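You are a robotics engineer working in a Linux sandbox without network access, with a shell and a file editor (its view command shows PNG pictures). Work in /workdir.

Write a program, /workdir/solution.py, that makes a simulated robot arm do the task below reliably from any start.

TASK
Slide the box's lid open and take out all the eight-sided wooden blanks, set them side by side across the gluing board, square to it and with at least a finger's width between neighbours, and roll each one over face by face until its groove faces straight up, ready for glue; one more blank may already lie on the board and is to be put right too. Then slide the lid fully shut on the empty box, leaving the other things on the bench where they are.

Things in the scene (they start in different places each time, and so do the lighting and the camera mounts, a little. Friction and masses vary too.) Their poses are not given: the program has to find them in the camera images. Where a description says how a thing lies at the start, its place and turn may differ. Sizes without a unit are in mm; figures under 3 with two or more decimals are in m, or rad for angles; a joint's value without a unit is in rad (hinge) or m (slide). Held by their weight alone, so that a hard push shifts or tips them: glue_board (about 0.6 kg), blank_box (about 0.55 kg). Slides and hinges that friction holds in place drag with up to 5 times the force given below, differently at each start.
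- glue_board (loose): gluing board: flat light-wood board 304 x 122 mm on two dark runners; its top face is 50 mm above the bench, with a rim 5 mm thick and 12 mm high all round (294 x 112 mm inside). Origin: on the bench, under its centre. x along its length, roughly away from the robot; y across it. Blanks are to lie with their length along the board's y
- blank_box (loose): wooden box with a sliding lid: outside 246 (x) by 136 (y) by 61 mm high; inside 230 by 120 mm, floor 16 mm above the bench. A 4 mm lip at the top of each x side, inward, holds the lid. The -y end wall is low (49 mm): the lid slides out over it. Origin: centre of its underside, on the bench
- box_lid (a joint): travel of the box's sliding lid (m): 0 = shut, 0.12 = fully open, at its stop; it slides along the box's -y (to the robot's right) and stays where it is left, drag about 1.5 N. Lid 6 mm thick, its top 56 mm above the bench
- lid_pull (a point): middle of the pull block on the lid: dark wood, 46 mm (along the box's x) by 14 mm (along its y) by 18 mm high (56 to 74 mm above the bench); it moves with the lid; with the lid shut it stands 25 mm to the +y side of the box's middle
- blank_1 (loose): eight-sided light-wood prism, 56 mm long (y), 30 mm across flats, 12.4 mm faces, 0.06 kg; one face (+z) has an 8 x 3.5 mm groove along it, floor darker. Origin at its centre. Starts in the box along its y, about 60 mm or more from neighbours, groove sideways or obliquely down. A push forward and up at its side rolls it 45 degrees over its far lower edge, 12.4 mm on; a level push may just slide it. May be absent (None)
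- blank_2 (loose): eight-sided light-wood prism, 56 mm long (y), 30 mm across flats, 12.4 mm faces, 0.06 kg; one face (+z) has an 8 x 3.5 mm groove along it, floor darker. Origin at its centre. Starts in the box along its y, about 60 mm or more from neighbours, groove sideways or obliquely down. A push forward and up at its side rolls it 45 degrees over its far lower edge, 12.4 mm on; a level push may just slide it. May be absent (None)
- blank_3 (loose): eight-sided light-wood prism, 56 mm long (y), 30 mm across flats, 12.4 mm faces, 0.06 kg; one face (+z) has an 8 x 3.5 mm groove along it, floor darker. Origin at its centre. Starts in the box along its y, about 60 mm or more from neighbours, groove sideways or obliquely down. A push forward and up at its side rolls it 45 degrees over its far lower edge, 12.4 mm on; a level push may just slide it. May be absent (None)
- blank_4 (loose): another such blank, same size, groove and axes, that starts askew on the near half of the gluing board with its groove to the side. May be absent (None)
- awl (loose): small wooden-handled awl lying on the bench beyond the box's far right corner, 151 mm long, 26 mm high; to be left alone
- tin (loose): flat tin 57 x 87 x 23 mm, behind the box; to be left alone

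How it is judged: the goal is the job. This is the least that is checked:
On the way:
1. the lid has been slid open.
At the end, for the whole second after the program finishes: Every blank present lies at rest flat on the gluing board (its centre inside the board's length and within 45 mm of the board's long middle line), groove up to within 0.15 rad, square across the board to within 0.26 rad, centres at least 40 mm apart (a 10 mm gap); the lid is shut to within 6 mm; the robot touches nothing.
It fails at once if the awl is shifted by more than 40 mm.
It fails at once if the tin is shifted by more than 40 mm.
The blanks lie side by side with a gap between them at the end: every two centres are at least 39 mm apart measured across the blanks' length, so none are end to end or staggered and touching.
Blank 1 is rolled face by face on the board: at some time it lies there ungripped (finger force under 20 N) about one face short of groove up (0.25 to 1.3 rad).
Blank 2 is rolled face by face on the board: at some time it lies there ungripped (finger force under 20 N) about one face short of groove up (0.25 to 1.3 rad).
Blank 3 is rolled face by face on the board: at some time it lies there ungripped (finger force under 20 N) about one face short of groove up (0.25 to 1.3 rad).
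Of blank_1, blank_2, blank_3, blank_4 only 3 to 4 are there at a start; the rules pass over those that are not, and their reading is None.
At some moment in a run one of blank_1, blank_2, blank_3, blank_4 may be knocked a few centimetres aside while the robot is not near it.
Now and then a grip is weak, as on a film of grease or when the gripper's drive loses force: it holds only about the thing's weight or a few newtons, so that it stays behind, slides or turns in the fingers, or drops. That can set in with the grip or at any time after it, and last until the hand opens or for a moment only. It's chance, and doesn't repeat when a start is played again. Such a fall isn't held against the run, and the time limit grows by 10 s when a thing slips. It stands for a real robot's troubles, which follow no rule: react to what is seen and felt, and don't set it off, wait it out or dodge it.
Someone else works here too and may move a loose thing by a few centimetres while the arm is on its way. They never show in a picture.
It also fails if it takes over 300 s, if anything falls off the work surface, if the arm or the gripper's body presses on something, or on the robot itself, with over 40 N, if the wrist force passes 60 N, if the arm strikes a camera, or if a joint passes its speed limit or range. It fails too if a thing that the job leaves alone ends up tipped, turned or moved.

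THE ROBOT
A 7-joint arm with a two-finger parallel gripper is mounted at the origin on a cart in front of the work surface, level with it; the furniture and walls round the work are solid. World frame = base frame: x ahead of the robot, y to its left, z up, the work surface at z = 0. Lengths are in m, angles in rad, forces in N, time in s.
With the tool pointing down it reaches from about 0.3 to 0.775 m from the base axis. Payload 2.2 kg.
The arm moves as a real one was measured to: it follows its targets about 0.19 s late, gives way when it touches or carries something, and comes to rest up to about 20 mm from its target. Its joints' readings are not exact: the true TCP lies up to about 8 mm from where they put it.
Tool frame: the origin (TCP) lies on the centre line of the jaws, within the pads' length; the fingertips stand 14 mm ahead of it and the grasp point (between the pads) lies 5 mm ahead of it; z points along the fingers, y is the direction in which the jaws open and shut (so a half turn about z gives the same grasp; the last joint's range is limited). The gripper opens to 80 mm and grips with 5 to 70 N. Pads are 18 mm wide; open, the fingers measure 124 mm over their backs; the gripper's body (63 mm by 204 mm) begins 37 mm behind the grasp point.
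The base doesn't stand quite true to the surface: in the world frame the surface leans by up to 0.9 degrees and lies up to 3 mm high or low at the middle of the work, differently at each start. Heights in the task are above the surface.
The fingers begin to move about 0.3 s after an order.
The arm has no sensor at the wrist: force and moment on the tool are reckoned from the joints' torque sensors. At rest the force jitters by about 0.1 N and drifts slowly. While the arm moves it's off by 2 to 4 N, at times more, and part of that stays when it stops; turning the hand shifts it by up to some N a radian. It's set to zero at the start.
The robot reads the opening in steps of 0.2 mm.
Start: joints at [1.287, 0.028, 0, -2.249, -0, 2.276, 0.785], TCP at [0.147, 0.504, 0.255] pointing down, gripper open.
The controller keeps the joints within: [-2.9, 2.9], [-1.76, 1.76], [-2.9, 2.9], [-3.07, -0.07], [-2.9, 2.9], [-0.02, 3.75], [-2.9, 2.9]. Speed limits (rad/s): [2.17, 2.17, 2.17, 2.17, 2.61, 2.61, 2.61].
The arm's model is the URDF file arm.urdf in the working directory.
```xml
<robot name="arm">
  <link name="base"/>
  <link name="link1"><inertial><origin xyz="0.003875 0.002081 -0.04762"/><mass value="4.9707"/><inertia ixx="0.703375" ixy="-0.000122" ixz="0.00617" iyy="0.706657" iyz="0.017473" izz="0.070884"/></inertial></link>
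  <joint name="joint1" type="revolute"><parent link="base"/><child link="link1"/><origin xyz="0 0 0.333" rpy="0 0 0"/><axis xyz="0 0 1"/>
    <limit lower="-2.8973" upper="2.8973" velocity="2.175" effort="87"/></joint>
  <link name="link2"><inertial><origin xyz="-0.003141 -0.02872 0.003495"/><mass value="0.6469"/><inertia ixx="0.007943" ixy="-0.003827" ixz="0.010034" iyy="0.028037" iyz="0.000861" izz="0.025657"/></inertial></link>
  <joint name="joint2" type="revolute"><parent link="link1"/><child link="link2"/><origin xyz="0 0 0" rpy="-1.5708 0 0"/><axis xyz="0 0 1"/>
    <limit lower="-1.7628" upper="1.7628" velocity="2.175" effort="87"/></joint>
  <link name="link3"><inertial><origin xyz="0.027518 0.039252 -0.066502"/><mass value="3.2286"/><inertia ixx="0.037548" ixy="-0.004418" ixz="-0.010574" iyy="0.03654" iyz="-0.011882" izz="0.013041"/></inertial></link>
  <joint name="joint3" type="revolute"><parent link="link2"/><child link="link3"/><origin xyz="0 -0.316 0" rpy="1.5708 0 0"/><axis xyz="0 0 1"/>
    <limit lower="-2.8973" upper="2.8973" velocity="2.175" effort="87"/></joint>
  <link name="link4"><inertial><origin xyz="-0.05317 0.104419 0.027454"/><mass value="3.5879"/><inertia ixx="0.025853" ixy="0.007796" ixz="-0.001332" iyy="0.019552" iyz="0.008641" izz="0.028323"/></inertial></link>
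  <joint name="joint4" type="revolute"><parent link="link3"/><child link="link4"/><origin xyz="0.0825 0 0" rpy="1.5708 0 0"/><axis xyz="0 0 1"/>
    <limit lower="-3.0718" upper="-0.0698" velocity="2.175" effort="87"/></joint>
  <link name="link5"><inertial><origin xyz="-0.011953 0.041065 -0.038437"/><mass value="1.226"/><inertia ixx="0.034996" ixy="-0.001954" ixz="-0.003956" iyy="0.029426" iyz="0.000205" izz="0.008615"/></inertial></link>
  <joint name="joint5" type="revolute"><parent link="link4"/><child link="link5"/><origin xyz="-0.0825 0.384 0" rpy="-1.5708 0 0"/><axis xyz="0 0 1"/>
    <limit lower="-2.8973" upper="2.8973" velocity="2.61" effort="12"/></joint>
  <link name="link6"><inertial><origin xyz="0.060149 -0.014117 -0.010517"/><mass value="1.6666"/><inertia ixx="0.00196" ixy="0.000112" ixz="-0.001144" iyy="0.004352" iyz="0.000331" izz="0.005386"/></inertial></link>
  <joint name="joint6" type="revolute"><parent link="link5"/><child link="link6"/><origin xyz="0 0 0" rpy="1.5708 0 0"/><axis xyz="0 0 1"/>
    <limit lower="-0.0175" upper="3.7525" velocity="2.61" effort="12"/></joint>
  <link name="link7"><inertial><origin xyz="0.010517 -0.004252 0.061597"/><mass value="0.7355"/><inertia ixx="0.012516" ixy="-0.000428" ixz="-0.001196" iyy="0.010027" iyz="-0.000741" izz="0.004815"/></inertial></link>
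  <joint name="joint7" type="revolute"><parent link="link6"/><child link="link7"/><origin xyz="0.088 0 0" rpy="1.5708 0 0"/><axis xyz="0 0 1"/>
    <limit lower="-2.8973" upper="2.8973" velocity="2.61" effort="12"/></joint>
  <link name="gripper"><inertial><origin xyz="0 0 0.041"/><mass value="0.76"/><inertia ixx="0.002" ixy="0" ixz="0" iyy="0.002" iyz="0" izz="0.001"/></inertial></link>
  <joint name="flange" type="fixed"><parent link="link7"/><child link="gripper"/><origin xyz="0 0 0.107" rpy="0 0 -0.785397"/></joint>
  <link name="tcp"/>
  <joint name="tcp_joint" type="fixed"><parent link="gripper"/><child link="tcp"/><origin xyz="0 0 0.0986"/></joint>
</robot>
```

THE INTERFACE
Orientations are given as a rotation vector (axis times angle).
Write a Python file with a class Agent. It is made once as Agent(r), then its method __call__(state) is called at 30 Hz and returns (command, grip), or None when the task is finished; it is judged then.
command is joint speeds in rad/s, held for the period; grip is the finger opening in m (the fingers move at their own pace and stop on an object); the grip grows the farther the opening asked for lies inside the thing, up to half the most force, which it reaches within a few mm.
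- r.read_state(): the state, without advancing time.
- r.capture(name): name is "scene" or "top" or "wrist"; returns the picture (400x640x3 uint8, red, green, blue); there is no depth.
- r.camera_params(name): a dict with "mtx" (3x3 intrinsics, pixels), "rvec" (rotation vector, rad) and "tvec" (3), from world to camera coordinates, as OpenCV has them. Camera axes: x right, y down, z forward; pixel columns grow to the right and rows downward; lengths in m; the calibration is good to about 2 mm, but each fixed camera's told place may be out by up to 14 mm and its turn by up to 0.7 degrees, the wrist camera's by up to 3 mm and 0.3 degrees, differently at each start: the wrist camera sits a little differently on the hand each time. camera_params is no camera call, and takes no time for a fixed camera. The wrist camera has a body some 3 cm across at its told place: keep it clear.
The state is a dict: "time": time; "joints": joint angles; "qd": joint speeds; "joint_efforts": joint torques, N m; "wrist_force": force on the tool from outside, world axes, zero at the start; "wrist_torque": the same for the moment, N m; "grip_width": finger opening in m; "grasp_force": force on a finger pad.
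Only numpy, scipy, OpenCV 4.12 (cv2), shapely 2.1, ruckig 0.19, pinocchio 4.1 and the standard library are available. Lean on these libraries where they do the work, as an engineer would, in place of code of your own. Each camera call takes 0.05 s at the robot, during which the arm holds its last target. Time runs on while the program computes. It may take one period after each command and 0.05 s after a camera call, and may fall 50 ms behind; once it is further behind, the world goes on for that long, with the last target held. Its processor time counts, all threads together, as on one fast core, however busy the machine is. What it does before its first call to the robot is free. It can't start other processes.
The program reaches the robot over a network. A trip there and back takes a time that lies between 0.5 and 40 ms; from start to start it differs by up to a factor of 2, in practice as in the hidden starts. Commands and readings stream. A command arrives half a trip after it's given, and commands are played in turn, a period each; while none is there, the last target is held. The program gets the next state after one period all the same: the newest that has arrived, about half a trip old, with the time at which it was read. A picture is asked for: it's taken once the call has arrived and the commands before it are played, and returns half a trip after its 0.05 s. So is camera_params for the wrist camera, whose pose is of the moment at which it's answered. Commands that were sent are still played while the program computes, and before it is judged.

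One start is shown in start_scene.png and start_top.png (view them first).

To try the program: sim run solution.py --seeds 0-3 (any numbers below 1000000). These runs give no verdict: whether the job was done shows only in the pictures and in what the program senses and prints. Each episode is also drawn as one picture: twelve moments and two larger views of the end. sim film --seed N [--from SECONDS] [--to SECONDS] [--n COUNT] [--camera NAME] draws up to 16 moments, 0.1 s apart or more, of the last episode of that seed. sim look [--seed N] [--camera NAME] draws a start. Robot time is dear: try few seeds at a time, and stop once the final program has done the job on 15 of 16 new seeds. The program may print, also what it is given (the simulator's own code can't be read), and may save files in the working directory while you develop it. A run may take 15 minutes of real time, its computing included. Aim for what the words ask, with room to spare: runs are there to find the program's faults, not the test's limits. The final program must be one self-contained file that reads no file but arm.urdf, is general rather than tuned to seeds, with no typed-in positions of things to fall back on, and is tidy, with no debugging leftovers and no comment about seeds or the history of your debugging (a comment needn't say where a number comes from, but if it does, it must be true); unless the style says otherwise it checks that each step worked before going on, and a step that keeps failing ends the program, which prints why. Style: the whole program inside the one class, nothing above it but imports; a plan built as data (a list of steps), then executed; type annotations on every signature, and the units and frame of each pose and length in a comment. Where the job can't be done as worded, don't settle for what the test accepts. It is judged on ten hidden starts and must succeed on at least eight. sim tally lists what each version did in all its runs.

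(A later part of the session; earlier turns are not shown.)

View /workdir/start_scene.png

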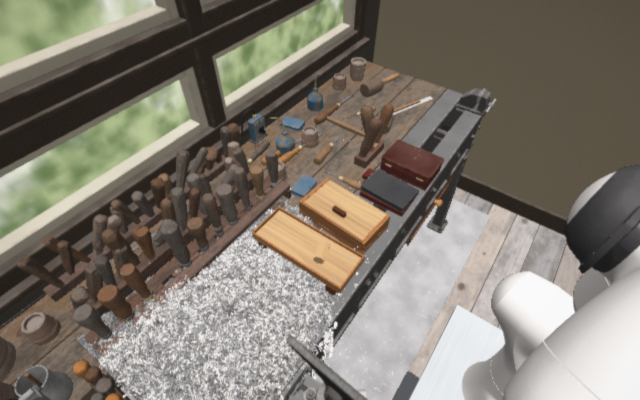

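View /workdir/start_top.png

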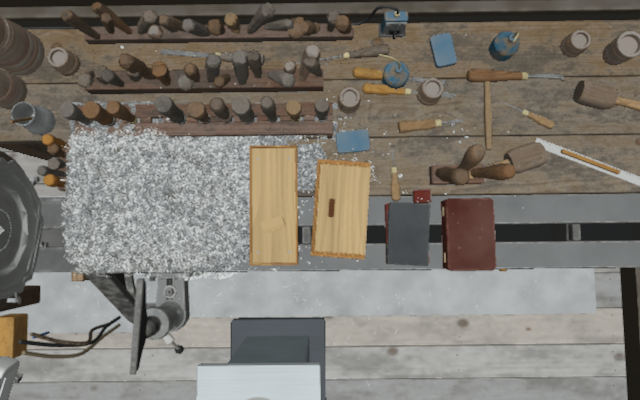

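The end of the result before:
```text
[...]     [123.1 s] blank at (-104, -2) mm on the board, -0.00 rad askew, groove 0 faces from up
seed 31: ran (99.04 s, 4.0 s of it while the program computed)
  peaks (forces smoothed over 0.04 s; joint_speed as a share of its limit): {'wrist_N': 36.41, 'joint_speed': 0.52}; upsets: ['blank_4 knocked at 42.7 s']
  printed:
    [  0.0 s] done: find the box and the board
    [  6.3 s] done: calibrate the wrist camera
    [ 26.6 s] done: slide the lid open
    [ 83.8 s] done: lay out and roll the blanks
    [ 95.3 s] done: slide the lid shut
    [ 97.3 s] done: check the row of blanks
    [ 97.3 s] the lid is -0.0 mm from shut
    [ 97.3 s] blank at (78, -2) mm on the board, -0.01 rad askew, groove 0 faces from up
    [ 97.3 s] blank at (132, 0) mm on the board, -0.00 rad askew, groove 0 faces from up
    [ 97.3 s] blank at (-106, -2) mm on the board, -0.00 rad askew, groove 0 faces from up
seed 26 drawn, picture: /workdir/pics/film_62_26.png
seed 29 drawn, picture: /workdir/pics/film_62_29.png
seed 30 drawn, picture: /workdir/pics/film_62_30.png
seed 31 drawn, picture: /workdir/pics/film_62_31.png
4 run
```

```bash
cd /workdir && sed -n 1,400p solution.py
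```

```bash
cd /workdir && sed -n 400,850p solution.py
```

```text
import math
from collections import deque
from collections.abc import Generator, Sequence
from contextlib import suppress
from dataclasses import dataclass, replace
from functools import cache
from itertools import cycle, product
from operator import itemgetter
from typing import Any

import cv2
import numpy as np
import pinocchio as pin
import ruckig
import shapely
from scipy.optimize import least_squares, linear_sum_assignment
from scipy.spatial.distance import cdist


class Agent:
    """Opens the box, lays its blanks across the gluing board, rolls them groove up and shuts the box.

    Lengths are in m, angles in rad, forces in N, times in s; a pose is a 4x4 matrix.

    Frames (z is up in all of them):
      world  the robot's base
      box    on the bench under the box's centre, x along its length
      board  on the board's top face at its centre, x along its length
      blank  on the supporting surface under a blank's centre, y along its length
      hand   midway between the fingertips, x towards the wrist camera, y along the jaws' travel
    Everything that takes time is a generator that yields once per control period.
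    """

    PERIOD = 1 / 30
    ALL_YAWS = np.arange(-30, 15) * np.pi / 45      # rad, board or box frame: every way a blank can lie
    SIDE = np.pi / 2        # rad, hand's yaw in a box, board or blank frame with the jaws along its x

    # Blank, m, blank frame.
    RADIUS, HALF_LENGTH, FACE = 0.015, 0.028, 0.01243
    # Box, m, box frame; the lid's and the pull's y are those with the lid shut.
    BOX_HALF, BOX_TOP, BOX_FLOOR, BOX_MOUTH = (0.123, 0.068), 0.061, 0.016, (0.111, 0.060)
    LID_TOP, LID_EDGE, LID_TRAVEL = 0.056, 0.060, 0.120
    PULL_HALF, PULL_Y, PULL_TOP = (0.023, 0.007), 0.025, 0.074
    # Board, m, board frame; BOARD_HEIGHT is that of its top face above the bench.
    BOARD_HALF, BOARD_INSIDE, RIM, BOARD_HEIGHT = (0.152, 0.061), (0.147, 0.056), 0.012, 0.050
    ROW = (-0.108, 0.095)   # m, board x: range of blank centres that leaves room for fingers and hand
    CARRY = 0.040           # m, board z of a carried blank's underside
    PITCH = 0.055           # m, between neighbouring centres: a 25 mm gap
    # Hand, m, hand frame.
    FINGER_TIP, FINGER_BASE, PAD_HALF = 0.0145, 0.022, 0.009
    PAD_HEIGHT, BODY_HEIGHT, BODY_HALF = 0.018, 0.046, (0.0315, 0.102)
    STRADDLE = 0.038        # m, opening while a blank is rolled between the fingers
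    PRESS = (32.0, 45.0)    # N, usual and most, down on the lid so that the bench holds the box against its drag

    # The arm's servo as fitted to logged motion: joint and Cartesian springs and dampers
    # (N m/rad, N/m, and the same per unit speed), Coulomb friction (N m), rotor inertia (kg m^2).
    JOINT_K = np.array([40, 30, 50, 25, 35, 25, 10.0])
    JOINT_D = np.array([4.9, 6.4, 5.8, 5.5, 2.9, 2.4, 1.05])
    FLANGE_K = np.array([380, 380, 380, 15.5, 15.5, 15.5])
    FLANGE_D = np.array([38, 38, 38, 2.2, 2.2, 2.2])
    FRICTION = np.array([0.73, 1.1, 0.64, 0.9, 0.73, 0.75, 0.45])
    ROTOR = np.array([0.18, 0.38, 0.23, 0.21, 0.08, 0.1, 0.08])

    @dataclass
    class View:
        """A picture's channels, the camera that took it, and the picture itself."""
        channels: dict[str, np.ndarray]
        mtx: np.ndarray         # intrinsics, pixels
        pose: np.ndarray        # camera in world, m
        clear: np.ndarray       # 1 at the pixels that may be used
        rgb: np.ndarray

    @dataclass
    class Shape:
        """Short pieces of a thing's edges, in m in its own frame."""
        mid: np.ndarray         # (n, 3) middles
        half: np.ndarray        # (n, 3) half spans; in a one-channel picture the brighter side is on their left
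        faces: np.ndarray       # (n, 2, 3) normals of the faces that meet there, or zero
        channel: str
        contrast: float         # least step in the channel that counts as an edge

    @dataclass(eq=False)
    class Blank:
        """A blank as last seen."""
        pose: np.ndarray        # blank in world, m
        groove: int | None      # faces from straight up to the groove, positive towards the blank's +x
        rolled: bool = False    # it has lain on the board one face short of groove up

    @dataclass
    class Grip:
        """A way to take hold of a blank."""
        hand: np.ndarray        # hand in blank frame, m
        width: float            # m, of the blank between the pads
        opening: float          # m, on the way down
        room: float             # m, least gap between the hand and other things; negative for an overlap
        merit: float

    class Setback(Exception):
        """An attempt went wrong in a way that a fresh look and another attempt may mend."""

    def __init__(self, r: Any) -> None:
        self.robot = r
        self.model = pin.buildModelFromUrdf("arm.urdf")
        tcp = self.model.frames[self.model.getFrameId("tcp")]
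        tips = pin.SE3(np.diag([1.0, -1.0, -1.0]), np.array([0, 0, 0.014]))     # hand in tool frame, m
        self.hand_id = self.model.addFrame(
            pin.Frame("hand", tcp.parentJoint, tcp.placement * tips, pin.FrameType.OP_FRAME))
        self.flange_id = self.model.getFrameId("gripper")
        self.data = self.model.createData()
        self.shapes = self._build_shapes()

        self.otg = ruckig.Ruckig(6, self.PERIOD)
        self.path = ruckig.InputParameter(6)    # hand in world: x, y, z in m, then roll, pitch, yaw in rad
        self.sample = ruckig.OutputParameter(6)
        self.state: dict[str, Any] = {}
        self.wanted: deque[np.ndarray] = deque(maxlen=4)    # rad, latest joint references, newest last
        self.forces: deque[np.ndarray] = deque(maxlen=5)    # N, world: latest forces on the hand
        self.sent = np.zeros(7)                 # rad, joint target that the commands so far add up to
        self.trim = np.zeros(7)                 # N m, integral term
        self.press = 0.0                        # N, along world -z
        self.opening = 0.08                     # m, asked of the fingers

        self.camera_fix = np.zeros(3)           # m, hand frame: true minus told place of the wrist camera
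        self.box, self.board = np.eye(4), np.eye(4)     # in world, m
        self.wood = 0.0                         # tint of the board's and the blanks' wood in this light
        self.lid = 0.0                          # m, travel along box -y
        self.lid_press = self.PRESS[0]          # N
        self.lid_stroke = 0.012                 # m, kept short until the box is seen to stay put
        self.on_board: list[Agent.Blank] = []
        self.count = 3                          # blanks known to exist
        self.fumbled = False                    # a blank has slipped since the last search for one

        # Each step: its name, one round of it, the round's arguments, the most rounds allowed.
        # A round returns None once it sees the step's goal met, otherwise what was still amiss.
        self.plan = [
            ("find the box and the board", self._find_things, (), 3),
            ("calibrate the wrist camera", self._calibrate, (), 3),
            ("slide the lid open", self._slide_lid, (self.LID_TRAVEL, 0.008), 7),
            ("lay out and roll the blanks", self._lay_out, (), 18),
            ("slide the lid shut", self._slide_lid, (0.0, 0.002), 5),
            ("check the row of blanks", self._check_row, (), 8),
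        ]
        self.program = self._execute()

    def __call__(self, state: dict[str, Any]) -> tuple[np.ndarray, float] | None:
        self.state = state
        self.forces.append(state["wrist_force"])
        if not self.wanted:
            self.sent = np.array(state["joints"])
            self.wanted.extend([self.sent.copy()] * 4)
            self._hold_here()
        try:
            next(self.program)
        except StopIteration:
            return None
        return self._servo(), self.opening

    def _execute(self) -> Generator:
        """Run the plan, repeating each step until it is seen to have worked."""
        for name, attempt, arguments, rounds in self.plan:
            for _ in range(rounds):
                try:
                    amiss = yield from attempt(*arguments)
                except self.Setback as setback:
                    amiss = str(setback)
                    self._say(f"{name}: {amiss}")
                if amiss is None:
                    break
            else:
                self._say(f"giving up, could not {name}: {amiss}")
                yield from self._rise(0.2)
                return
            self._say(f"done: {name}")
        self._report()

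    def _report(self) -> None:
        """Print the state of the work as last seen."""
        self._say(f"the lid is {self.lid * 1000:.1f} mm from shut")
        for blank in self.on_board:
            x, y, yaw = self._planar(self.board, blank.pose)
            self._say(f"blank at ({x * 1000:.0f}, {y * 1000:.0f}) mm on the board, {yaw:.2f} rad askew, "
                      f"groove {blank.groove} faces from up")

    def _say(self, text: str) -> None:
        print(f"[{self.state['time']:5.1f} s] {text}")

    # ------------------------------------------------------------------ steps

    def _find_things(self) -> Generator:
        """Place box and board roughly, as the two wood-coloured rectangles in the top picture."""
        yield
        view = self._capture("top")
        wood = cv2.inRange(cv2.cvtColor(view.rgb, cv2.COLOR_RGB2HSV), (10, 60, 60), (26, 255, 255))
        light = cv2.GaussianBlur(view.rgb[:, :, 0], (3, 3), 0)
        found: dict[str, tuple[float, np.ndarray]] = {}
        for level in range(80, 220, 15):
            mask = cv2.morphologyEx(wood & cv2.inRange(light, level, 255), cv2.MORPH_OPEN, np.ones((7, 7)))
            for outline in cv2.findContours(mask, cv2.RETR_EXTERNAL, cv2.CHAIN_APPROX_SIMPLE)[0]:
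                rays = np.c_[outline[:, 0], np.ones(len(outline))] @ np.linalg.inv(view.mtx).T @ view.pose[:3, :3].T
                flat = view.pose[:2, 3] + rays[:, :2] * (self.BOX_TOP - view.pose[2, 3]) / rays[:, 2:]  # m, world
                centre, sides, degrees = cv2.minAreaRect(flat.astype(np.float32))
                yaw = self._wrap(np.radians(degrees) + (np.pi / 2 if sides[0] < sides[1] else 0))
                unfilled = sides[0] * sides[1] - cv2.contourArea(flat.astype(np.float32))
                for name, half, z in (("box", self.BOX_HALF, 0.0), ("board", self.BOARD_HALF, self.BOARD_HEIGHT)):
                    misfit = abs(max(sides) - 2 * half[0]) + abs(min(sides) - 2 * half[1]) / 2 + unfilled / 0.3
                    if misfit < found.get(name, (0.045,))[0]:
                        found[name] = misfit, self._pose(*centre, z, yaw)
        if len(found) < 2:
            return "the top camera does not show both"
        self.box, self.board = found["box"][1], found["board"][1]
        return None

    def _calibrate(self) -> Generator:
        """Correct the wrist camera's told place from where it sees the fingertips against the lid."""
        yield from self._survey_board()
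        yield from self._survey_box()
        yield from self._move(self.box @ self._pose(0, 0.035 - self.lid, self.PULL_TOP + 0.03, self.SIDE))
        view = yield from self._look()
        view.clear[:] = 1
        hand = self._hand()
        seen, support = self._fit(view, self.shapes["fingers"], hand, (0.004, 0.004, 0.004, 0, 0, 0.005), 24)
        shift = self._within(hand, seen)[:3, 3]     # m, hand frame
        if support < 0.55 or np.linalg.norm(shift) > 0.009:
            return "the fingertips were not made out"
        self.camera_fix -= shift
        return None

    def _slide_lid(self, goal: float, tolerance: float) -> Generator:
        """Drag the lid towards a travel of goal (m, box -y), pressing beside the edge that stays over the box."""
        yield from self._survey_box()
        if abs(self.lid - goal) <= tolerance:
            return None
        spot = self._pose(0, self.LID_EDGE - self.PAD_HALF - 0.005, self.LID_TOP, self.SIDE)    # hand on the shut lid
        lid = self.box @ self._pose(0, -self.lid, 0)
        self.opening = 0.06
        yield from self._move(lid @ self._pose(0, 0, 0.035) @ spot)
        view = yield from self._look()
        seen, support = self._fit(view, self.shapes["lid"], lid, (0.003, 0.005, 0.002, 0, 0, 0.01), 20)
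        _, shift, turn = self._planar(lid, seen)
        if support < 0.4 or abs(shift) > 0.008 or abs(turn) > 0.03:
            raise self.Setback("the box has been moved")
        end = goal - 0.001 if goal else -0.003      # m of travel: just short of the stop, or just past shut
        stroke, box = np.clip(self.lid - end, -self.lid_stroke, self.lid_stroke), self.box
        yield from self._drag(seen @ spot, seen[:3, 1] * stroke, self.lid_press)
        yield from self._survey_box()
        if abs(self._planar(box, self.box)[1]) > 0.001 + abs(stroke) / 10 and self.lid_press < self.PRESS[1]:
            self.lid_press = self.PRESS[1]
        else:
            self.lid_stroke = 2 * self.LID_TRAVEL
        miss = abs(self.lid - goal)
        return None if miss <= tolerance else f"the lid stays {miss * 1000:.0f} mm from where it should be"

    def _lay_out(self) -> Generator:
        """One round: put right a blank on the board if any needs it, otherwise fetch the next one."""
        amiss = yield from self._tidy_board()
        if amiss:
            return amiss
        view = yield from self._survey_box()
        if self.lid < self.LID_TRAVEL - 0.012:
            return (yield from self._slide_lid(self.LID_TRAVEL, 0.008)) or "the lid had moved"
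        in_box = self._find_blanks(view, self.box @ self._pose(0, 0, self.BOX_FLOOR), (0.103, 0.048))
        self.count = int(np.clip(len(in_box) + len(self.on_board), self.count, 4))
        if len(in_box) + len(self.on_board) < self.count and (self.fumbled or not in_box):
            self.fumbled = False
            return (yield from self._fetch_stray(in_box))
        if not in_box:
            return None
        blank, grip = self._easiest(in_box, in_box)
        if grip.room < -0.0005:
            yield from self._draw_clear(in_box)
        else:
            yield from self._fetch(blank, grip)
        return "blanks were left in the box"

    def _check_row(self) -> Generator:
        """One round: see that all the blanks lie on the board as they should."""
        amiss = yield from self._tidy_board()
        if not amiss and len(self.on_board) < self.count:
            amiss = yield from self._fetch_stray([])
        return amiss

    # ------------------------------------------------------------------ handling blanks

    def _tidy_board(self) -> Generator:
        """Look the board over and put right one blank that is not as it should be; None if there is none."""
        yield from self._survey_board()
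        wrong, crowded = [], []
        for blank in self.on_board:
            x, y, yaw = self._planar(self.board, blank.pose)
            spacings = [abs(self._planar(self.board, other.pose)[0] - x) for other in self._others(blank)]      # m
            if not blank.rolled or blank.groove != 0 or abs(yaw) > 0.1 or abs(y) > 0.015:
                wrong.append(blank)
            elif min(spacings, default=np.inf) < self.PITCH - 0.007:
                crowded.append(blank)
        if not wrong + crowded:
            return None
        roomy = [blank for blank in crowded if self._free_place(blank, None) is not None]
        yield from self._fetch(*self._easiest(wrong or roomy or crowded, []))
        return "a blank on the board was not right"

    def _fetch_stray(self, in_box: list[Blank]) -> Generator:
        """Look for a missing blank on and beside the box and the board, and put it on the board."""
        for y in (-0.15, 0.0, -0.25, 0.10):     # m, board y of the hand
            view = yield from self._overlook(self.board, y, 0.19)
            blank = self._find_stray(view, y + 0.015, self.on_board + in_box)
            if blank:
                yield from self._fetch(*self._easiest([blank], in_box), loose=True)
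                return "a blank had strayed"
            place = self._find_upright(view)
            if place is not None:
                yield from self._topple(place)
                return "a blank stood on end"
        raise self.Setback("a blank is missing")

    def _topple(self, place: np.ndarray) -> Generator:
        """Push over a blank that stands or leans at place (m, board frame) beside the board, towards the middle."""
        x, y, z = place
        y, way = min(y, -self.BOARD_HALF[1] - self.PAD_HALF - 0.005), np.copysign(1, -x)
        self.opening = 0.0
        yield from self._move(self.board @ self._pose(x - way * 0.045, y, self.CARRY, self.SIDE))
        yield from self._fingers_done()
        yield from self._move(self.board @ self._pose(x - way * 0.045, y, z, self.SIDE), 0.06, 8)
        yield from self._move(self.board @ self._pose(x + way * 0.005, y, z, self.SIDE), 0.05, 8)

    def _others(self, blank: Blank) -> list[Blank]:
        return [other for other in self.on_board if other is not blank]

    def _fetch(self, blank: Blank, grip: Grip, towards: float | None = None, loose: bool = False) -> Generator:
        """Take a blank to a free place on the board, near towards (m, board x) if given, and roll it groove up."""
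        self.opening = grip.opening
        top = max(self._within(self.board, blank.pose)[2, 3] + 2 * self.RADIUS, self.RIM)       # m, board z
        above = self._pose(0, 0, top + 0.012 - self._within(self.board, blank.pose @ grip.hand)[2, 3])
        yield from self._move(blank.pose @ above @ grip.hand)
        view = yield from self._look()
        seen = self._find_again(view, blank.pose, 0.008, loose)
        blank.pose, blank.groove = seen.pose, blank.groove if seen.groove is None else seen.groove

        if towards is None and self._free_place(blank, None) is None:
            yield from self._make_room(blank)
            return
        yield from self._move(blank.pose @ above @ grip.hand, 0.05)
        yield from self._move(blank.pose @ grip.hand, 0.06, 8)
        held = yield from self._pick_up(blank, grip)
        yield from self._carry(blank, held, towards)
        yield from self._set_down(blank, held, grip.width)
        if grip.width < 2 * self.HALF_LENGTH and self._turns(blank):
            yield from self._roll(blank)

    @staticmethod
    def _turns(blank: Blank) -> int:
        """Faces to roll towards +x: a guess if the groove is unseen, one if it is up but was never rolled there."""
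        return 2 if blank.groove is None else -blank.groove or int(not blank.rolled)

    def _make_room(self, blank: Blank) -> Generator:
        """Move one of the other blanks away from this one, towards its end of the row."""
        xs = {other: self._planar(self.board, other.pose)[0] for other in self._others(blank)}
        middle = self._planar(self.board, blank.pose)[0]
        for way, end in zip((-1, 1), self.ROW):
            packed = end        # m, board x
            for other in sorted((other for other in xs if way * (xs[other] - middle) > 0), key=xs.get, reverse=way > 0):
                place = self._free_place(other, packed)
                if place is not None and way * (place - xs[other]) > 0.007:
                    yield from self._rise(self.board[2, 3] + 0.06)
                    yield from self._fetch(*self._easiest([other], []), towards=packed)
                    return
                packed = xs[other] - way * self.PITCH
        raise self.Setback("there is no room on the board")

    def _draw_clear(self, in_box: list[Blank]) -> Generator:
        """With the fingertips on its top, drag one of the blanks in the box to where there is room to grip it."""
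        options = []
        for blank, heading in product(in_box, np.arange(8) * np.pi / 4):
            shift = self.box[:3, :2] @ (0.024 * np.cos(heading), 0.024 * np.sin(heading))       # m, world
            moved = self.Blank(self._pose(*shift) @ blank.pose, None)
            others = [other for other in in_box if other is not blank]
            free = self._footprint(self.box, *self.BOX_MOUTH).difference(shapely.union_all(
                [self._footprint(other.pose, self.RADIUS, self.HALF_LENGTH) for other in others]))
            blocked = self._footprint(moved.pose, self.RADIUS, self.HALF_LENGTH).difference(free).area      # m^2
            grip = self._easiest([moved], others)[1]
            options.append((grip.merit + min(grip.room, 0.02) / 10 - blocked / 0.02, blank, shift))
        _, blank, shift = max(options, key=itemgetter(0))
        spot = self._pose(0, 0, 2 * self.RADIUS, self._lengthwise(blank))       # hand in blank frame
        self.opening = 0.0
        yield from self._move(blank.pose @ self._pose(0, 0, 0.03) @ spot)
        yield from self._fingers_done()
        yield from self._drag(blank.pose @ spot, shift, 7.0)

    def _lengthwise(self, blank: Blank) -> float:
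        """Hand's yaw (rad, blank frame) with the jaws along the blank and the last joint well within its range."""
        return np.pi if blank.pose[1, 0] < -0.5 else 0.0

    def _easiest(self, choice: list[Blank], company: list[Blank]) -> tuple[Blank, Grip]:
        """The blank of choice with the best grip, given the box, the board, the blanks on it and company."""
        box_walls = self._footprint(self.box, *self.BOX_HALF).difference(self._footprint(self.box, *self.BOX_MOUTH))
        lid = self._footprint(self.box @ self._pose(0, -self.lid - 0.004, 0), self.BOX_MOUTH[0], 0.064)
        pull = self._footprint(self.box @ self._pose(0, self.PULL_Y - self.lid, 0), *self.PULL_HALF)
        board = self._footprint(self.board, *self.BOARD_HALF)
        fixtures = [    # outline and top, m, board frame
            (board, 0.0), (board.difference(self._footprint(self.board, *self.BOARD_INSIDE)), self.RIM),
            (box_walls, self.BOX_TOP - self.BOARD_HEIGHT), (lid, self.LID_TOP - self.BOARD_HEIGHT),
```

```text
            (box_walls, self.BOX_TOP - self.BOARD_HEIGHT), (lid, self.LID_TOP - self.BOARD_HEIGHT),
            (pull, self.PULL_TOP - self.BOARD_HEIGHT)]
        options, ahead = [], self._pose(0.019, 0, 0)        # m, hand frame: towards the camera
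        for blank in choice:
            obstacles = fixtures + [(self._footprint(other.pose, self.RADIUS, self.HALF_LENGTH),
                                     self._within(self.board, other.pose)[2, 3] + 0.024)
                                    for other in company + self.on_board if other is not blank]
            ways = [(2 * self.RADIUS, self.SIDE, along, abs(along) / 6) for along in (0, 0.008, -0.008, 0.016, -0.016)]
            ways.append((2 * self.HALF_LENGTH, self._lengthwise(blank), 0, 0.0035))
            for (width, yaw, along, cost), spare, z in product(ways, (0.012, 0.008, 0.005), (0.008, 0.015, 0.019)):
                if z > 0.015 and yaw == self.SIDE:
                    continue        # the pads would barely reach the side faces
                hand = self._pose(0, along, z, yaw)
                room = self._clearance(blank.pose @ hand, width + spare, obstacles)
                if box_walls.intersects(self._footprint(blank.pose @ self._pose(0, 0, 0, yaw) @ ahead, 0.002, 0.002)):
                    room = min(room, -0.002)        # the wall would hide the blank from the camera
                merit = min(room, 0.003) + min(room, 0) * 3 - cost + spare / 3 - z / 6
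                options.append((blank, self.Grip(hand, width, width + spare, room, merit)))
        return options[int(np.argmax([grip.merit for _, grip in options]))]

    def _clearance(self, hand: np.ndarray, opening: float, obstacles: list[tuple[shapely.Geometry, float]]) -> float:
        """Gap (m, negative for an overlap) from the hand (world, m) to obstacles (outline and top, m, board frame)."""
        parts = [(self._footprint(hand, *self.BODY_HALF), self.BODY_HEIGHT)]       # outline, height above the tips
        for thick, rise in ((self.FINGER_TIP, 0), (self.FINGER_BASE, self.PAD_HEIGHT + 0.005)):
            for side in (-1, 1):
                finger = hand @ self._pose(0, side * (opening + thick) / 2, 0)
                parts.append((self._footprint(finger, self.PAD_HALF, thick / 2), rise))
        tips = self._within(self.board, hand)[2, 3]
        return min((part.distance(outline) - part.intersection(outline).area / (2 * self.PAD_HALF)
                    for (part, rise), (outline, top) in product(parts, obstacles) if tips + rise < top + 0.0015),
                   default=np.inf)

    def _pick_up(self, blank: Blank, grip: Grip) -> Generator:
        """Close the fingers and lift the blank to carrying height; return the hand's pose in the blank frame (m)."""
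        self.opening = grip.width - 0.008
        yield from self._fingers_done()
        held = grip.hand.copy()
        held[2, 3] = self._within(blank.pose, self._hand())[2, 3]
        if abs(self.state["grip_width"] - grip.width) < 0.004 and self._grip_is_firm():
            yield from self._come_out(blank, held)
            yield from self._rise(max(self.board[2, 3], blank.pose[2, 3]) + self.CARRY + held[2, 3], 0.006)
            if self._grip_is_firm():
                self.on_board = self._others(blank)
                return held
            if self._is_holding():
                yield from self._lower(blank.pose @ held)
        self.opening = grip.opening
        yield from self._fingers_done()
        raise self.Setback("the grip did not hold")

    def _come_out(self, blank: Blank, held: np.ndarray) -> Generator:
        """Draw a gripped blank (held: hand in its frame, m) out from under the lid, a lip or the board's edge."""
        _, y, z = self._within(self.board, blank.pose)[:3, 3]
        if z > -self.RADIUS:
            return
        # Corners (m, in frame) of the area that is open to the sky.
        if np.all(np.abs(self._planar(self.box, blank.pose)[:2]) < self.BOX_HALF):
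            frame, low, high = self.box, (-self.BOX_MOUTH[0], self.LID_EDGE - self.lid), self.BOX_MOUTH
        elif y < 0:
            frame, low, high = self.board, (-np.inf, -np.inf), (np.inf, -self.BOARD_HALF[1])
        else:
            frame, low, high = self.board, (-np.inf, self.BOARD_HALF[1]), (np.inf, np.inf)
        *centre, yaw = self._planar(frame, blank.pose)
        reach = self._reach(yaw) + 0.010        # m
        shift = frame[:3, :2] @ (np.clip(centre, low + reach, high - reach) - centre)       # m, world
        if shift.any():
            blank.pose = self._pose(*shift) @ blank.pose
            yield from self._move(self._pose(0, 0, 0.001) @ blank.pose @ held, 0.05, 15)

    def _reach(self, yaw: float) -> np.ndarray:
        """How far (m) a blank that lies at yaw (rad) in a frame reaches from its centre along that frame's x and y."""
        return np.abs(self._pose(0, 0, 0, yaw)[:2, :2]) @ (self.RADIUS, self.HALF_LENGTH)

    def _is_holding(self) -> bool:
        return self.state["grip_width"] > self.opening + 0.004

    def _grip_is_firm(self) -> bool:
        return self._is_holding() and self.state["grasp_force"] > 15

    def _carry(self, blank: Blank, held: np.ndarray, towards: float | None) -> Generator:
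        """Bring the blank (held: hand in its frame, m) over a place on the board that is seen to be free."""
        for _ in range(4):
            x = self._free_place(blank, towards)
            x = self._emptiest_place() if x is None else x
            yield from self._move(self.board @ self._pose(x, 0, self.CARRY) @ held)
            if not self._grip_is_firm():
                break
            view = yield from self._look()
            if not self._place_is_free(self._past_load(view), x):
                yield from self._survey_board()
                continue
            if blank.groove is not None:
                break
            in_hand, support = self._fit_blank(view, self._hand() @ np.linalg.inv(held), False)
            blank.groove = self._read_groove(view, in_hand) if support > 0.6 else None
            if blank.groove is None:
                break
        blank.pose = self.board @ self._pose(x, 0, 0)

    def _set_down(self, blank: Blank, held: np.ndarray, width: float) -> Generator:
        """Lower the blank (held: hand in its frame, m) to its pose and open to a little over its width (m)."""
        if not self._is_holding():
            self.fumbled = True
            raise self.Setback("the blank slipped out of the fingers")
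        yield from self._move(blank.pose @ self._pose(0, 0, self.CARRY) @ held)
        level = yield from self._lower(blank.pose @ held)
        kept = self._is_holding()
        self.opening = width + self.STRADDLE - 2 * self.RADIUS
        yield from self._fingers_done()
        self.on_board.append(blank)
        if not (level and kept):
            self.fumbled = True
            raise self.Setback("the blank shifted in the fingers")

    def _lower(self, hand: np.ndarray) -> Generator:
        """Go down to a pose (world, m) or until something is touched; return whether it was nearly reached."""
        with suppress(self.Setback):
            yield from self._move(self._pose(0, 0, 0.004) @ hand, 0.08, 6)
            yield from self._move(self._pose(0, 0, -0.0005) @ hand, 0.02, 6)
        yield from self._settle()
        return self._hand()[2, 3] - hand[2, 3] < 0.003

    def _place_is_free(self, view: View, x: float) -> bool:
        """Whether the board still lies as surveyed, with no blank near x (m, board frame)."""
        board, support = self._fit(view, self.shapes["board"], self.board, (0.004, 0.004, 0.001, 0, 0, 0.01), 18)
        if support < 0.4 or np.abs(self._planar(self.board, board)[:2]).max() > 0.008:
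            return False
        near = self._find_blanks(view, self.board @ self._pose(x, 0, 0), (0.05, 0.03), yaws=np.arange(-8, 9) * 0.07)
        return self._lack_of_room(x, 0, near) < 0.007

    def _lack_of_room(self, x: float | np.ndarray, turns: int, others: list[Blank]) -> float | np.ndarray:
        """How much too near (m) a blank gets to others or the ends, rolling turns faces from x (m, board frame)."""
        low, high = x + min(turns, 0) * self.FACE, x + max(turns, 0) * self.FACE
        lack = np.maximum(np.maximum(self.ROW[0] - low, high - self.ROW[1]), 0)
        for other in others:
            centre, _, yaw = self._planar(self.board, other.pose)
            reach = self.PITCH - self.RADIUS + self._reach(yaw)[0]      # m
            lack = np.maximum(lack, np.minimum(centre + reach - low, high - centre + reach))
        return lack

    def _free_place(self, blank: Blank, towards: float | None) -> float | None:
        """Board x (m) with room for the blank's rolls, or failing that for some of them.

        It is the one nearest towards (m, board x) if that is given. Otherwise a blank that is to roll ends as far
        along the row as it can, which keeps the free room in one piece, and any other stays near where it is.
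        """
        turns = self._turns(blank)
        if towards is None:
            towards = np.sign(turns) if turns else self._planar(self.board, blank.pose)[0]
        xs = np.arange(self.ROW[0], self.ROW[1] + 0.0005, 0.001)
        for count in range(abs(turns), 0, -1) or [0]:
            lack = self._lack_of_room(xs, count * np.sign(turns), self._others(blank))
            if lack.min() < 0.003:
                return xs[np.where(lack < 0.003, np.abs(xs - towards) + 3 * lack, np.inf).argmin()]
        return None

    def _emptiest_place(self) -> float:
        """Board x (m) farthest from the blanks on the board."""
        xs = np.arange(self.ROW[0], self.ROW[1], 0.001)
        return xs[self._lack_of_room(xs, 0, self.on_board).argmin()]

    def _roll(self, blank: Blank) -> Generator:
        """Roll the blank that lies between the open fingers until its groove is up.

        A fingertip pushes forward and up, high on its side, where that takes the least friction from the board.
        The camera reads the groove after every face.
        """
        gap = self.STRADDLE / 2 - self.RADIUS
        heights = cycle((0.017, 0.019, 0.015))      # m, blank z of the first contact; the side face ends at 0.021
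        height, way, before = next(heights), np.sign(self._turns(blank)), None
        for _ in range(8):
            view = yield from self._look()
            seen = self._find_again(view, blank.pose, 0.012)
            x, _, yaw = self._planar(self.board, seen.pose)
            if seen.groove is not None:     # one that does not show is far from up: keep rolling the same way
                blank.rolled |= abs(seen.groove) == 1
                if seen.groove == 0 and blank.rolled:
                    return
                if seen.groove == before:
                    height = next(heights)
                way, before = -np.sign(seen.groove) or 1, seen.groove
            if abs(yaw) > 0.2 or self._lack_of_room(x, way, self._others(blank)) > 0.008:
                raise self.Setback("the blank must be set down afresh before it can roll on")
            start = seen.pose @ self._pose(0, 0, 0, -yaw)
            for push, speed in ((-0.0015, 0.03), (0.0115, 0.02)):       # m past first contact, m/s
                hand = self._pose(way * (gap + push), 0, height + 0.82 * push, self.SIDE)       # in the blank frame, m
                yield from self._move(start @ hand, speed, 8)
            yield from self._wait(0.15)
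            blank.pose = start @ self._pose(way * self.FACE, 0, 0)
            yield from self._move(blank.pose @ self._pose(0, 0, height + 0.006, self.SIDE), 0.03, 8)
        raise self.Setback("the blank does not roll")

    def _drag(self, start: np.ndarray, shift: np.ndarray, force: float) -> Generator:
        """Put the fingertips on a surface at start (world, m), press with force (N) and move by shift (world, m)."""
        yield from self._move(self._pose(0, 0, 0.010) @ start, 0.08, 8)
        yield from self._move(self._pose(0, 0, 0.0005) @ start, 0.02, 10)
        trim = self.trim.copy()
        yield from self._load(force)
        with suppress(self.Setback):        # the caller's next look tells how far it got
            yield from self._move(self._pose(*shift) @ start, 0.04, 20)
            yield from self._wait(0.6)
        self._hold_here()
        self.trim = trim
        yield from self._load(0.0)

    # ------------------------------------------------------------------ surveys

    def _overlook(self, frame: np.ndarray, y: float, z: float, tilt: float = 0.0) -> Generator:
        """Return a picture from the hand at (0, y, z) (m) in frame (world, m), its camera turned down by tilt (rad)."""
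        yield from self._rise(self.board[2, 3] + 0.05, 0.01)
        lean = pin.SE3(pin.rpy.rpyToMatrix(0, -tilt, 0), np.zeros(3)).homogeneous
        yield from self._move(frame @ self._pose(0, y, z, self.SIDE) @ lean)
        return (yield from self._look())

    def _survey_box(self) -> Generator:
        """Measure the box's pose and the lid's travel; return the picture."""
        place, shifts = self.box, cycle((0.07, -0.06))      # m, box y: where else to look, should it have been moved
        for _ in range(5):      # until it is seen from the right place, with the outside of its +y wall hidden
            x, y, yaw = self._planar(self.board, place)
            last = self.board @ self._pose(x, y, -self.BOARD_HEIGHT, yaw)       # on the same bench as the board
            view = yield from self._overlook(last, -0.006, 0.23, 0.12)
            try:
                place = self.box = self._locate(view, "box", last, 0.005, 0.002)
            except self.Setback:
                place = self.box @ self._pose(0, next(shifts), 0)
                continue
            if abs(self._planar(last, self.box)[1]) < 0.007:
                break
        else:
            raise self.Setback("the box was not made out")
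        middle = self.box @ self._pose(0, -self.LID_TRAVEL / 2, 0)
        guess = self._scan(view, self.shapes["lid"], middle, (0.001, 0.066), [0.0], 0.001)[0]
        lid, support = self._fit(view, self.shapes["lid"], guess, (0.002, 0.004, 0, 0, 0, 0), 4)
        if support < 0.5:
            raise self.Setback("the lid was not made out")
        self.lid = -self._planar(self.box, lid)[1]
        return view

    def _survey_board(self) -> Generator:
        """Measure the poses of the board and of the blanks on it, and tell the blanks from one another."""
        known = [self._planar(self.board, blank.pose)[:2] for blank in self.on_board if blank.rolled]
        view = yield from self._overlook(self.board, 0.055, 0.18)
        view = self._past_load(view)
        self.board = self._locate(view, "board", self.board, 0.015, 0.01)
        top = self._cover(view, self.board, *((-half, half) for half in self.BOARD_INSIDE), [0]) * view.clear
        self.wood = np.median(self._tint(view.channels["colour"][top > 0]))
        self.on_board = self._find_blanks(view, self.board, (0.135, 0.044))
        places = [self._planar(self.board, blank.pose)[:2] for blank in self.on_board]
        if known and places:
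            for index in linear_sum_assignment(cdist(places, known, "sqeuclidean"))[0]:
                self.on_board[index].rolled = True

    def _locate(self, view: View, name: str, last: np.ndarray, rise: float, lean: float) -> np.ndarray:
        """Pose (world, m) of the box or the board near last, whose z is good to rise (m), its tilt to lean (rad)."""
        shape, pose, support = self.shapes[name], last, 0.0
        yaws = np.arange(-24, 25) * 0.015       # rad, from last
        for z in sorted(np.linspace(-rise, rise, round(rise / 0.0025) + 1), key=abs):       # m, from last
            guess = self._scan(view, shape, last @ self._pose(0, 0, z), (0.07, 0.07), yaws, 0.0015)[0]
            fit = self._fit(view, shape, guess, (0.005, 0.005, 0.005, 0.01, lean, 0.03), 6)
            if fit[1] > support + 0.05:
                pose, support = fit
            if support > 0.85:
                break
        if support < 0.72:
            raise self.Setback(f"the {name} was not made out")
        return pose

    def _find_blanks(self, view: View, floor: np.ndarray, extent: tuple[float, float],
                     yaws: np.ndarray = ALL_YAWS) -> list[Blank]:
        """The blanks lying on the surface floor (world, m) with centres within extent (m, its x and y)."""
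        view = self._past_walls(view, floor)
        tiles = math.ceil(extent[0] / 0.05)     # the perspective is taken as even within each
        half, fits = extent[0] / tiles, []
        for x in np.linspace(half - extent[0], extent[0] - half, tiles):
            tile = floor @ self._pose(x, 0, 0)
            guesses = self._scan(view, self.shapes["blank"], tile, (half, extent[1]), yaws, 0.001, 7)
            fits += [self._fit_blank(view, guess, False) for guess in guesses]
        blanks: list[Agent.Blank] = []
        taken = shapely.Polygon()
        for pose, support in sorted(fits, key=itemgetter(1), reverse=True):
            outline = self._footprint(pose, self.RADIUS - 0.003, self.HALF_LENGTH - 0.003)
            # Less support will do where a blank lay before, and in the box, where only another blank can mimic one.
            likely = (any(np.linalg.norm(pose[:3, 3] - blank.pose[:3, 3]) < 0.008 for blank in self.on_board)
                      or (self._tray(floor)[0] is self.box and not blanks))
            if support > (0.48 if likely else 0.64) and not outline.intersects(taken):
                taken = taken.union(outline)
                blanks.append(self.Blank(pose, self._read_groove(view, pose)))
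        return blanks

    def _find_stray(self, view: View, y: float, known: list[Blank]) -> Blank | None:
        """A blank other than the known ones, near y (m, board frame): on the bench, leaning, or up on an edge."""
        for other in known:
            x, length = self.RADIUS + 0.002, self.HALF_LENGTH + 0.002       # m
            view = self._without(view, other.pose, (-x, x), (-length, length), (0, 2 * self.RADIUS))
        near_wood = cv2.dilate(self._wood_in(view), np.ones((17, 17)))
        for z in (-self.BOARD_HEIGHT, 0.006, -0.022):       # m, board frame
            shown, fits = self._past_board(view, self.board @ self._pose(0, y, z)), []
            for x in (-0.15, -0.05, 0.05, 0.15):
                guesses = self._scan(replace(shown, clear=shown.clear * near_wood), self.shapes["blank"],
                                     self.board @ self._pose(x, y, z), (0.05, 0.075), self.ALL_YAWS, 0.001, 3)
                fits += [self._fit_blank(shown, guess, True) for guess in guesses]
            pose, support = max(fits, key=itemgetter(1))
            if support > 0.75:
                return self.Blank(pose, None)
        return None

    def _find_upright(self, view: View) -> np.ndarray | None:
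        """Place (m, board frame) of a blank-sized patch of light wood between box and board, if there is one."""
        z = -0.012      # m, board frame: above a lying blank, below the top of a standing one
        view = self._without(view, self.box, *((-half, half) for half in self.BOX_HALF), (0, self.BOX_TOP))
        view = self._past_board(view, self.box)
        between = self._planar(self.board, self.box)[1], -self.BOARD_HALF[1]        # m, board y
        gap = self._cover(view, self.board, (-self.BOARD_HALF[0], self.BOARD_HALF[0]), between, [z])
        pixels = np.argwhere(self._wood_in(view) * view.clear * gap)[:, ::-1]
        if len(pixels) < 600:
            return None
        camera = self._within(self.board, view.pose)
        ray = camera[:3, :3] @ np.linalg.solve(view.mtx, np.r_[np.median(pixels, 0), 1])
        return camera[:3, 3] + ray * (z - camera[2, 3]) / ray[2]

    def _wood_in(self, view: View) -> np.ndarray:
        """Picture that is 1 within patches of the blanks' tint."""
        return cv2.erode(np.float32(self._is_wood(view.channels["colour"])), np.ones((5, 5)))

    def _find_again(self, view: View, last: np.ndarray, reach: float, loose: bool = False) -> Blank:
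        """The blank that should be within reach (m) of the pose last (world, m)."""
        view = self._past_board(view, last) if loose else self._past_walls(view, last)
        guesses = self._scan(view, self.shapes["blank"], last, (reach, reach), np.arange(-4, 5) * 0.05, 0.001, 3)
        pose, support = max((self._fit_blank(view, guess, loose) for guess in guesses), key=itemgetter(1))
        if support < 0.4:
            raise self.Setback("the blank is not where it was")
        return self.Blank(pose, self._read_groove(view, pose))

    def _fit_blank(self, view: View, guess: np.ndarray, loose: bool) -> tuple[np.ndarray, float]:
        """Refine a blank's pose (world, m); return it with the share of its edges that were found.

        A loose blank may be at another height and tilted; its pose is then that of a level one with its centre.
        """
        distance = np.linalg.norm(view.pose[:3, 3] - guess[:3, 3])      # m
        rise = 0.0007 if distance < 0.2 else 0.0        # m; from afar the surface tells the height best
        spread = (0.006, 0.006, 0.012, 0.2, 0.1, 0.08) if loose else (0.003, 0.003, rise, 0, 0, 0.08)
        pose, support = self._fit(view, self.shapes["blank"], guess, spread, 0.002 * view.mtx[0, 0] / distance)
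        if not self._looks_like_blank(view, pose, loose):
            support *= 0.55
        if loose:
            x, y, z = self._within(self.board, pose @ self._pose(0, 0, self.RADIUS))[:3, 3] - (0, 0, self.RADIUS)
            pose = self.board @ self._pose(x, y, z, self._planar(self.board, pose, False)[2])
            over_board = abs(x) < self.BOARD_HALF[0] and abs(y) < self.BOARD_HALF[1]
            sunk = (0 if over_board else -self.BOARD_HEIGHT) - z        # m
        else:
            frame, inside, _ = self._tray(pose)
            x, y, yaw = self._planar(frame, pose)
            sunk = np.max(np.abs((x, y)) + self._reach(yaw) - inside)
        return pose, support - 20 * max(sunk - 0.003, 0)        # it cannot lie within a wall or a floor

    @staticmethod
    def _tint(colours: np.ndarray) -> np.ndarray:
        """How much more red than blue there is in log colours."""
        return colours[..., 0] - colours[..., 2]

    def _is_wood(self, colours: np.ndarray) -> np.ndarray:
        """Which log colours have about the board's tint, allowing for glare that pales the board."""
        return np.abs(self._tint(colours) - self.wood - 0.03) < 0.1

    def _face_colours(self, view: View, pose: np.ndarray, face: int, *grid: Sequence[float]) -> np.ndarray:
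        """Log colours of a blank (world, m) over a grid: m from its centre across, along and out through a face."""
        points = np.array(list(product(*grid))) @ pin.rpy.rpyToMatrix(0, face * np.pi / 4, 0).T + (0, 0, self.RADIUS)
        return self._colours(view, pose, points)

    def _colours(self, view: View, pose: np.ndarray, points: np.ndarray) -> np.ndarray:
        """Log colours at points (m) in the frame pose (world, m), leaving out hidden ones unless all are."""
        pixels = self._project(view, pose, points)[None]
        clear = self._sample(view.clear, pixels).ravel() > 0.99
        return self._sample(view.channels["colour"], pixels)[0][clear if clear.any() else slice(None)]

    def _looks_like_blank(self, view: View, pose: np.ndarray, loose: bool) -> bool:
        """Whether a blank at pose (world, m) has wood on top, and unevenly lit faces or other surroundings."""
        across, along = (-0.003, 0, 0.003), np.linspace(-0.022, 0.022, 9)       # m, on a face
        tops = np.array([np.median(self._face_colours(view, pose, face, across, along, [self.RADIUS]), 0)
                         for face in (-1, 0, 1)])
        top = tops[tops[:, 1].argmax()]
        eye = self._within(pose, view.pose)[:3, 3]      # m, blank frame
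        if abs(eye[1]) - self.HALF_LENGTH > abs(eye[0]) - self.RADIUS:
            face, grid = 0, (along / 3, [np.sign(eye[1]) * self.HALF_LENGTH], (-0.002, 0.002, 0.006))
        else:
            face, grid = 2 * np.sign(eye[0]), ((-0.005, -0.002, 0.005), along, [self.RADIUS])
        upright = self._face_colours(view, pose, face, *grid)
        turns = np.arange(24) * np.pi / 12
        ring = np.c_[np.cos(turns) * 0.026, np.sin(turns) * 0.042, np.full(24, self.RADIUS)]      # m, blank frame
        around = self._colours(view, pose, ring)
        stands_out = (np.ptp([*tops[:, 1], np.median(upright[:, 1])]) > 0.15
                      or np.percentile(np.abs(self._tint(around - top)), 65) > 0.08)
        reddest = self.wood + (0.12 if self._tray(pose)[0] is self.box else 0.3)        # the box's floor is redder
        wooden = self._is_wood(tops) if loose else self._tint(tops) < reddest
        return stands_out and wooden.sum() >= 2 and np.all(self._tint(tops) > 0.1)

    def _read_groove(self, view: View, pose: np.ndarray) -> int | None:
        """Which face is grooved, from the notch in the end face or the dark stripe along a side."""
        eye = self._within(pose, view.pose)[:3, 3] - (0, 0, self.RADIUS)    # m, from the blank's centre
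        end = np.sign(eye[1]) * self.HALF_LENGTH

        def colour(face: int, *grid: Sequence[float]) -> np.ndarray:
            return np.median(self._face_colours(view, pose, face, *grid), 0)

        marks = []
        for face in range(-3, 5):
            mark = 0.0
            if face and abs(eye[1]) - self.HALF_LENGTH > 0.2 * eye[2]:
                across = np.linspace(-0.0025, 0.0025, 5)
                mark = np.linalg.norm(colour(face, across, [end], (0.0126, 0.0133, 0.014))
                                      - colour(face, across, [end], (0.003, 0.005, 0.007)))
            if abs(face * np.pi / 4 - np.arctan2(eye[0], eye[2])) < np.pi / 3:
                along = end * np.linspace(0.1, 0.85, 8)
                margins = np.minimum(*(colour(face, [side * 0.0051], along, [self.RADIUS]) for side in (-1, 1)))
                for across in np.linspace(-0.003, 0.003, 5):
                    mark = max(mark, np.sum(margins - colour(face, [across], along, [self.RADIUS])) / 3 ** 0.5)
            marks.append(mark)
        second, first = np.sort(marks)[-2:]
        return int(np.argmax(marks)) - 3 if first > max(0.1, 1.8 * second) else None

    # ------------------------------------------------------------------ vision

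    def _build_shapes(self) -> dict[str, Shape]:
        """Edge models, in m in each thing's own frame (the lid's is the box's with the lid shut)."""
        up, none = (0, 0, 1), (0, 0, 0)

        def shape(edges: list[tuple], step: float, channel: str, contrast: float) -> Agent.Shape:
            """Cut edges (start, end, normal, normal) into pieces about step (m) long."""
            rows = []
            for start, end, *faces in np.array(edges, float):
                cuts = np.linspace(start, end, max(round(np.linalg.norm(end - start) / step), 1) + 1)
                rows += [((a + b) / 2, (b - a) / 2, faces) for a, b in zip(cuts, cuts[1:])]
            return self.Shape(*map(np.array, zip(*rows)), channel, contrast)

        def ring(half: Sequence[float], z: float, bright_inside: bool, seen_from: int, y: float = 0.0) -> list[tuple]:
            """A rectangle's +y, -x, -y and +x sides (m), which show from inside (1), outside (-1) or above (0)."""
            corners = np.array([(1, 1, 0), (-1, 1, 0), (-1, -1, 0), (1, -1, 0)]) * (*half, 0) + (0, y, z)
            sides = []
            for a, b in zip(corners, np.roll(corners, -1, 0)):
                normal = seen_from * np.cross(up, b - a) if seen_from else up
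                sides.append((a, b, normal, none) if bright_inside else (b, a, normal, none))
            return sides

        board = (ring(self.BOARD_INSIDE, 0, True, 1) + ring(self.BOARD_INSIDE, self.RIM, False, 1)
                 + ring(self.BOARD_INSIDE, self.RIM, True, -1))
        box = ring(self.BOX_HALF, self.BOX_TOP, True, 0)
        del box[2]      # the low end wall lies under the lid
        lid = ring(self.PULL_HALF, self.PULL_TOP - 0.0013, False, 0, self.PULL_Y)[1:]      # the pull is rounded
        lid.append(((0.06, self.LID_EDGE, self.LID_TOP), (-0.06, self.LID_EDGE, self.LID_TOP), up, none))

        angles = (np.arange(8) - 0.5) * np.pi / 4
```

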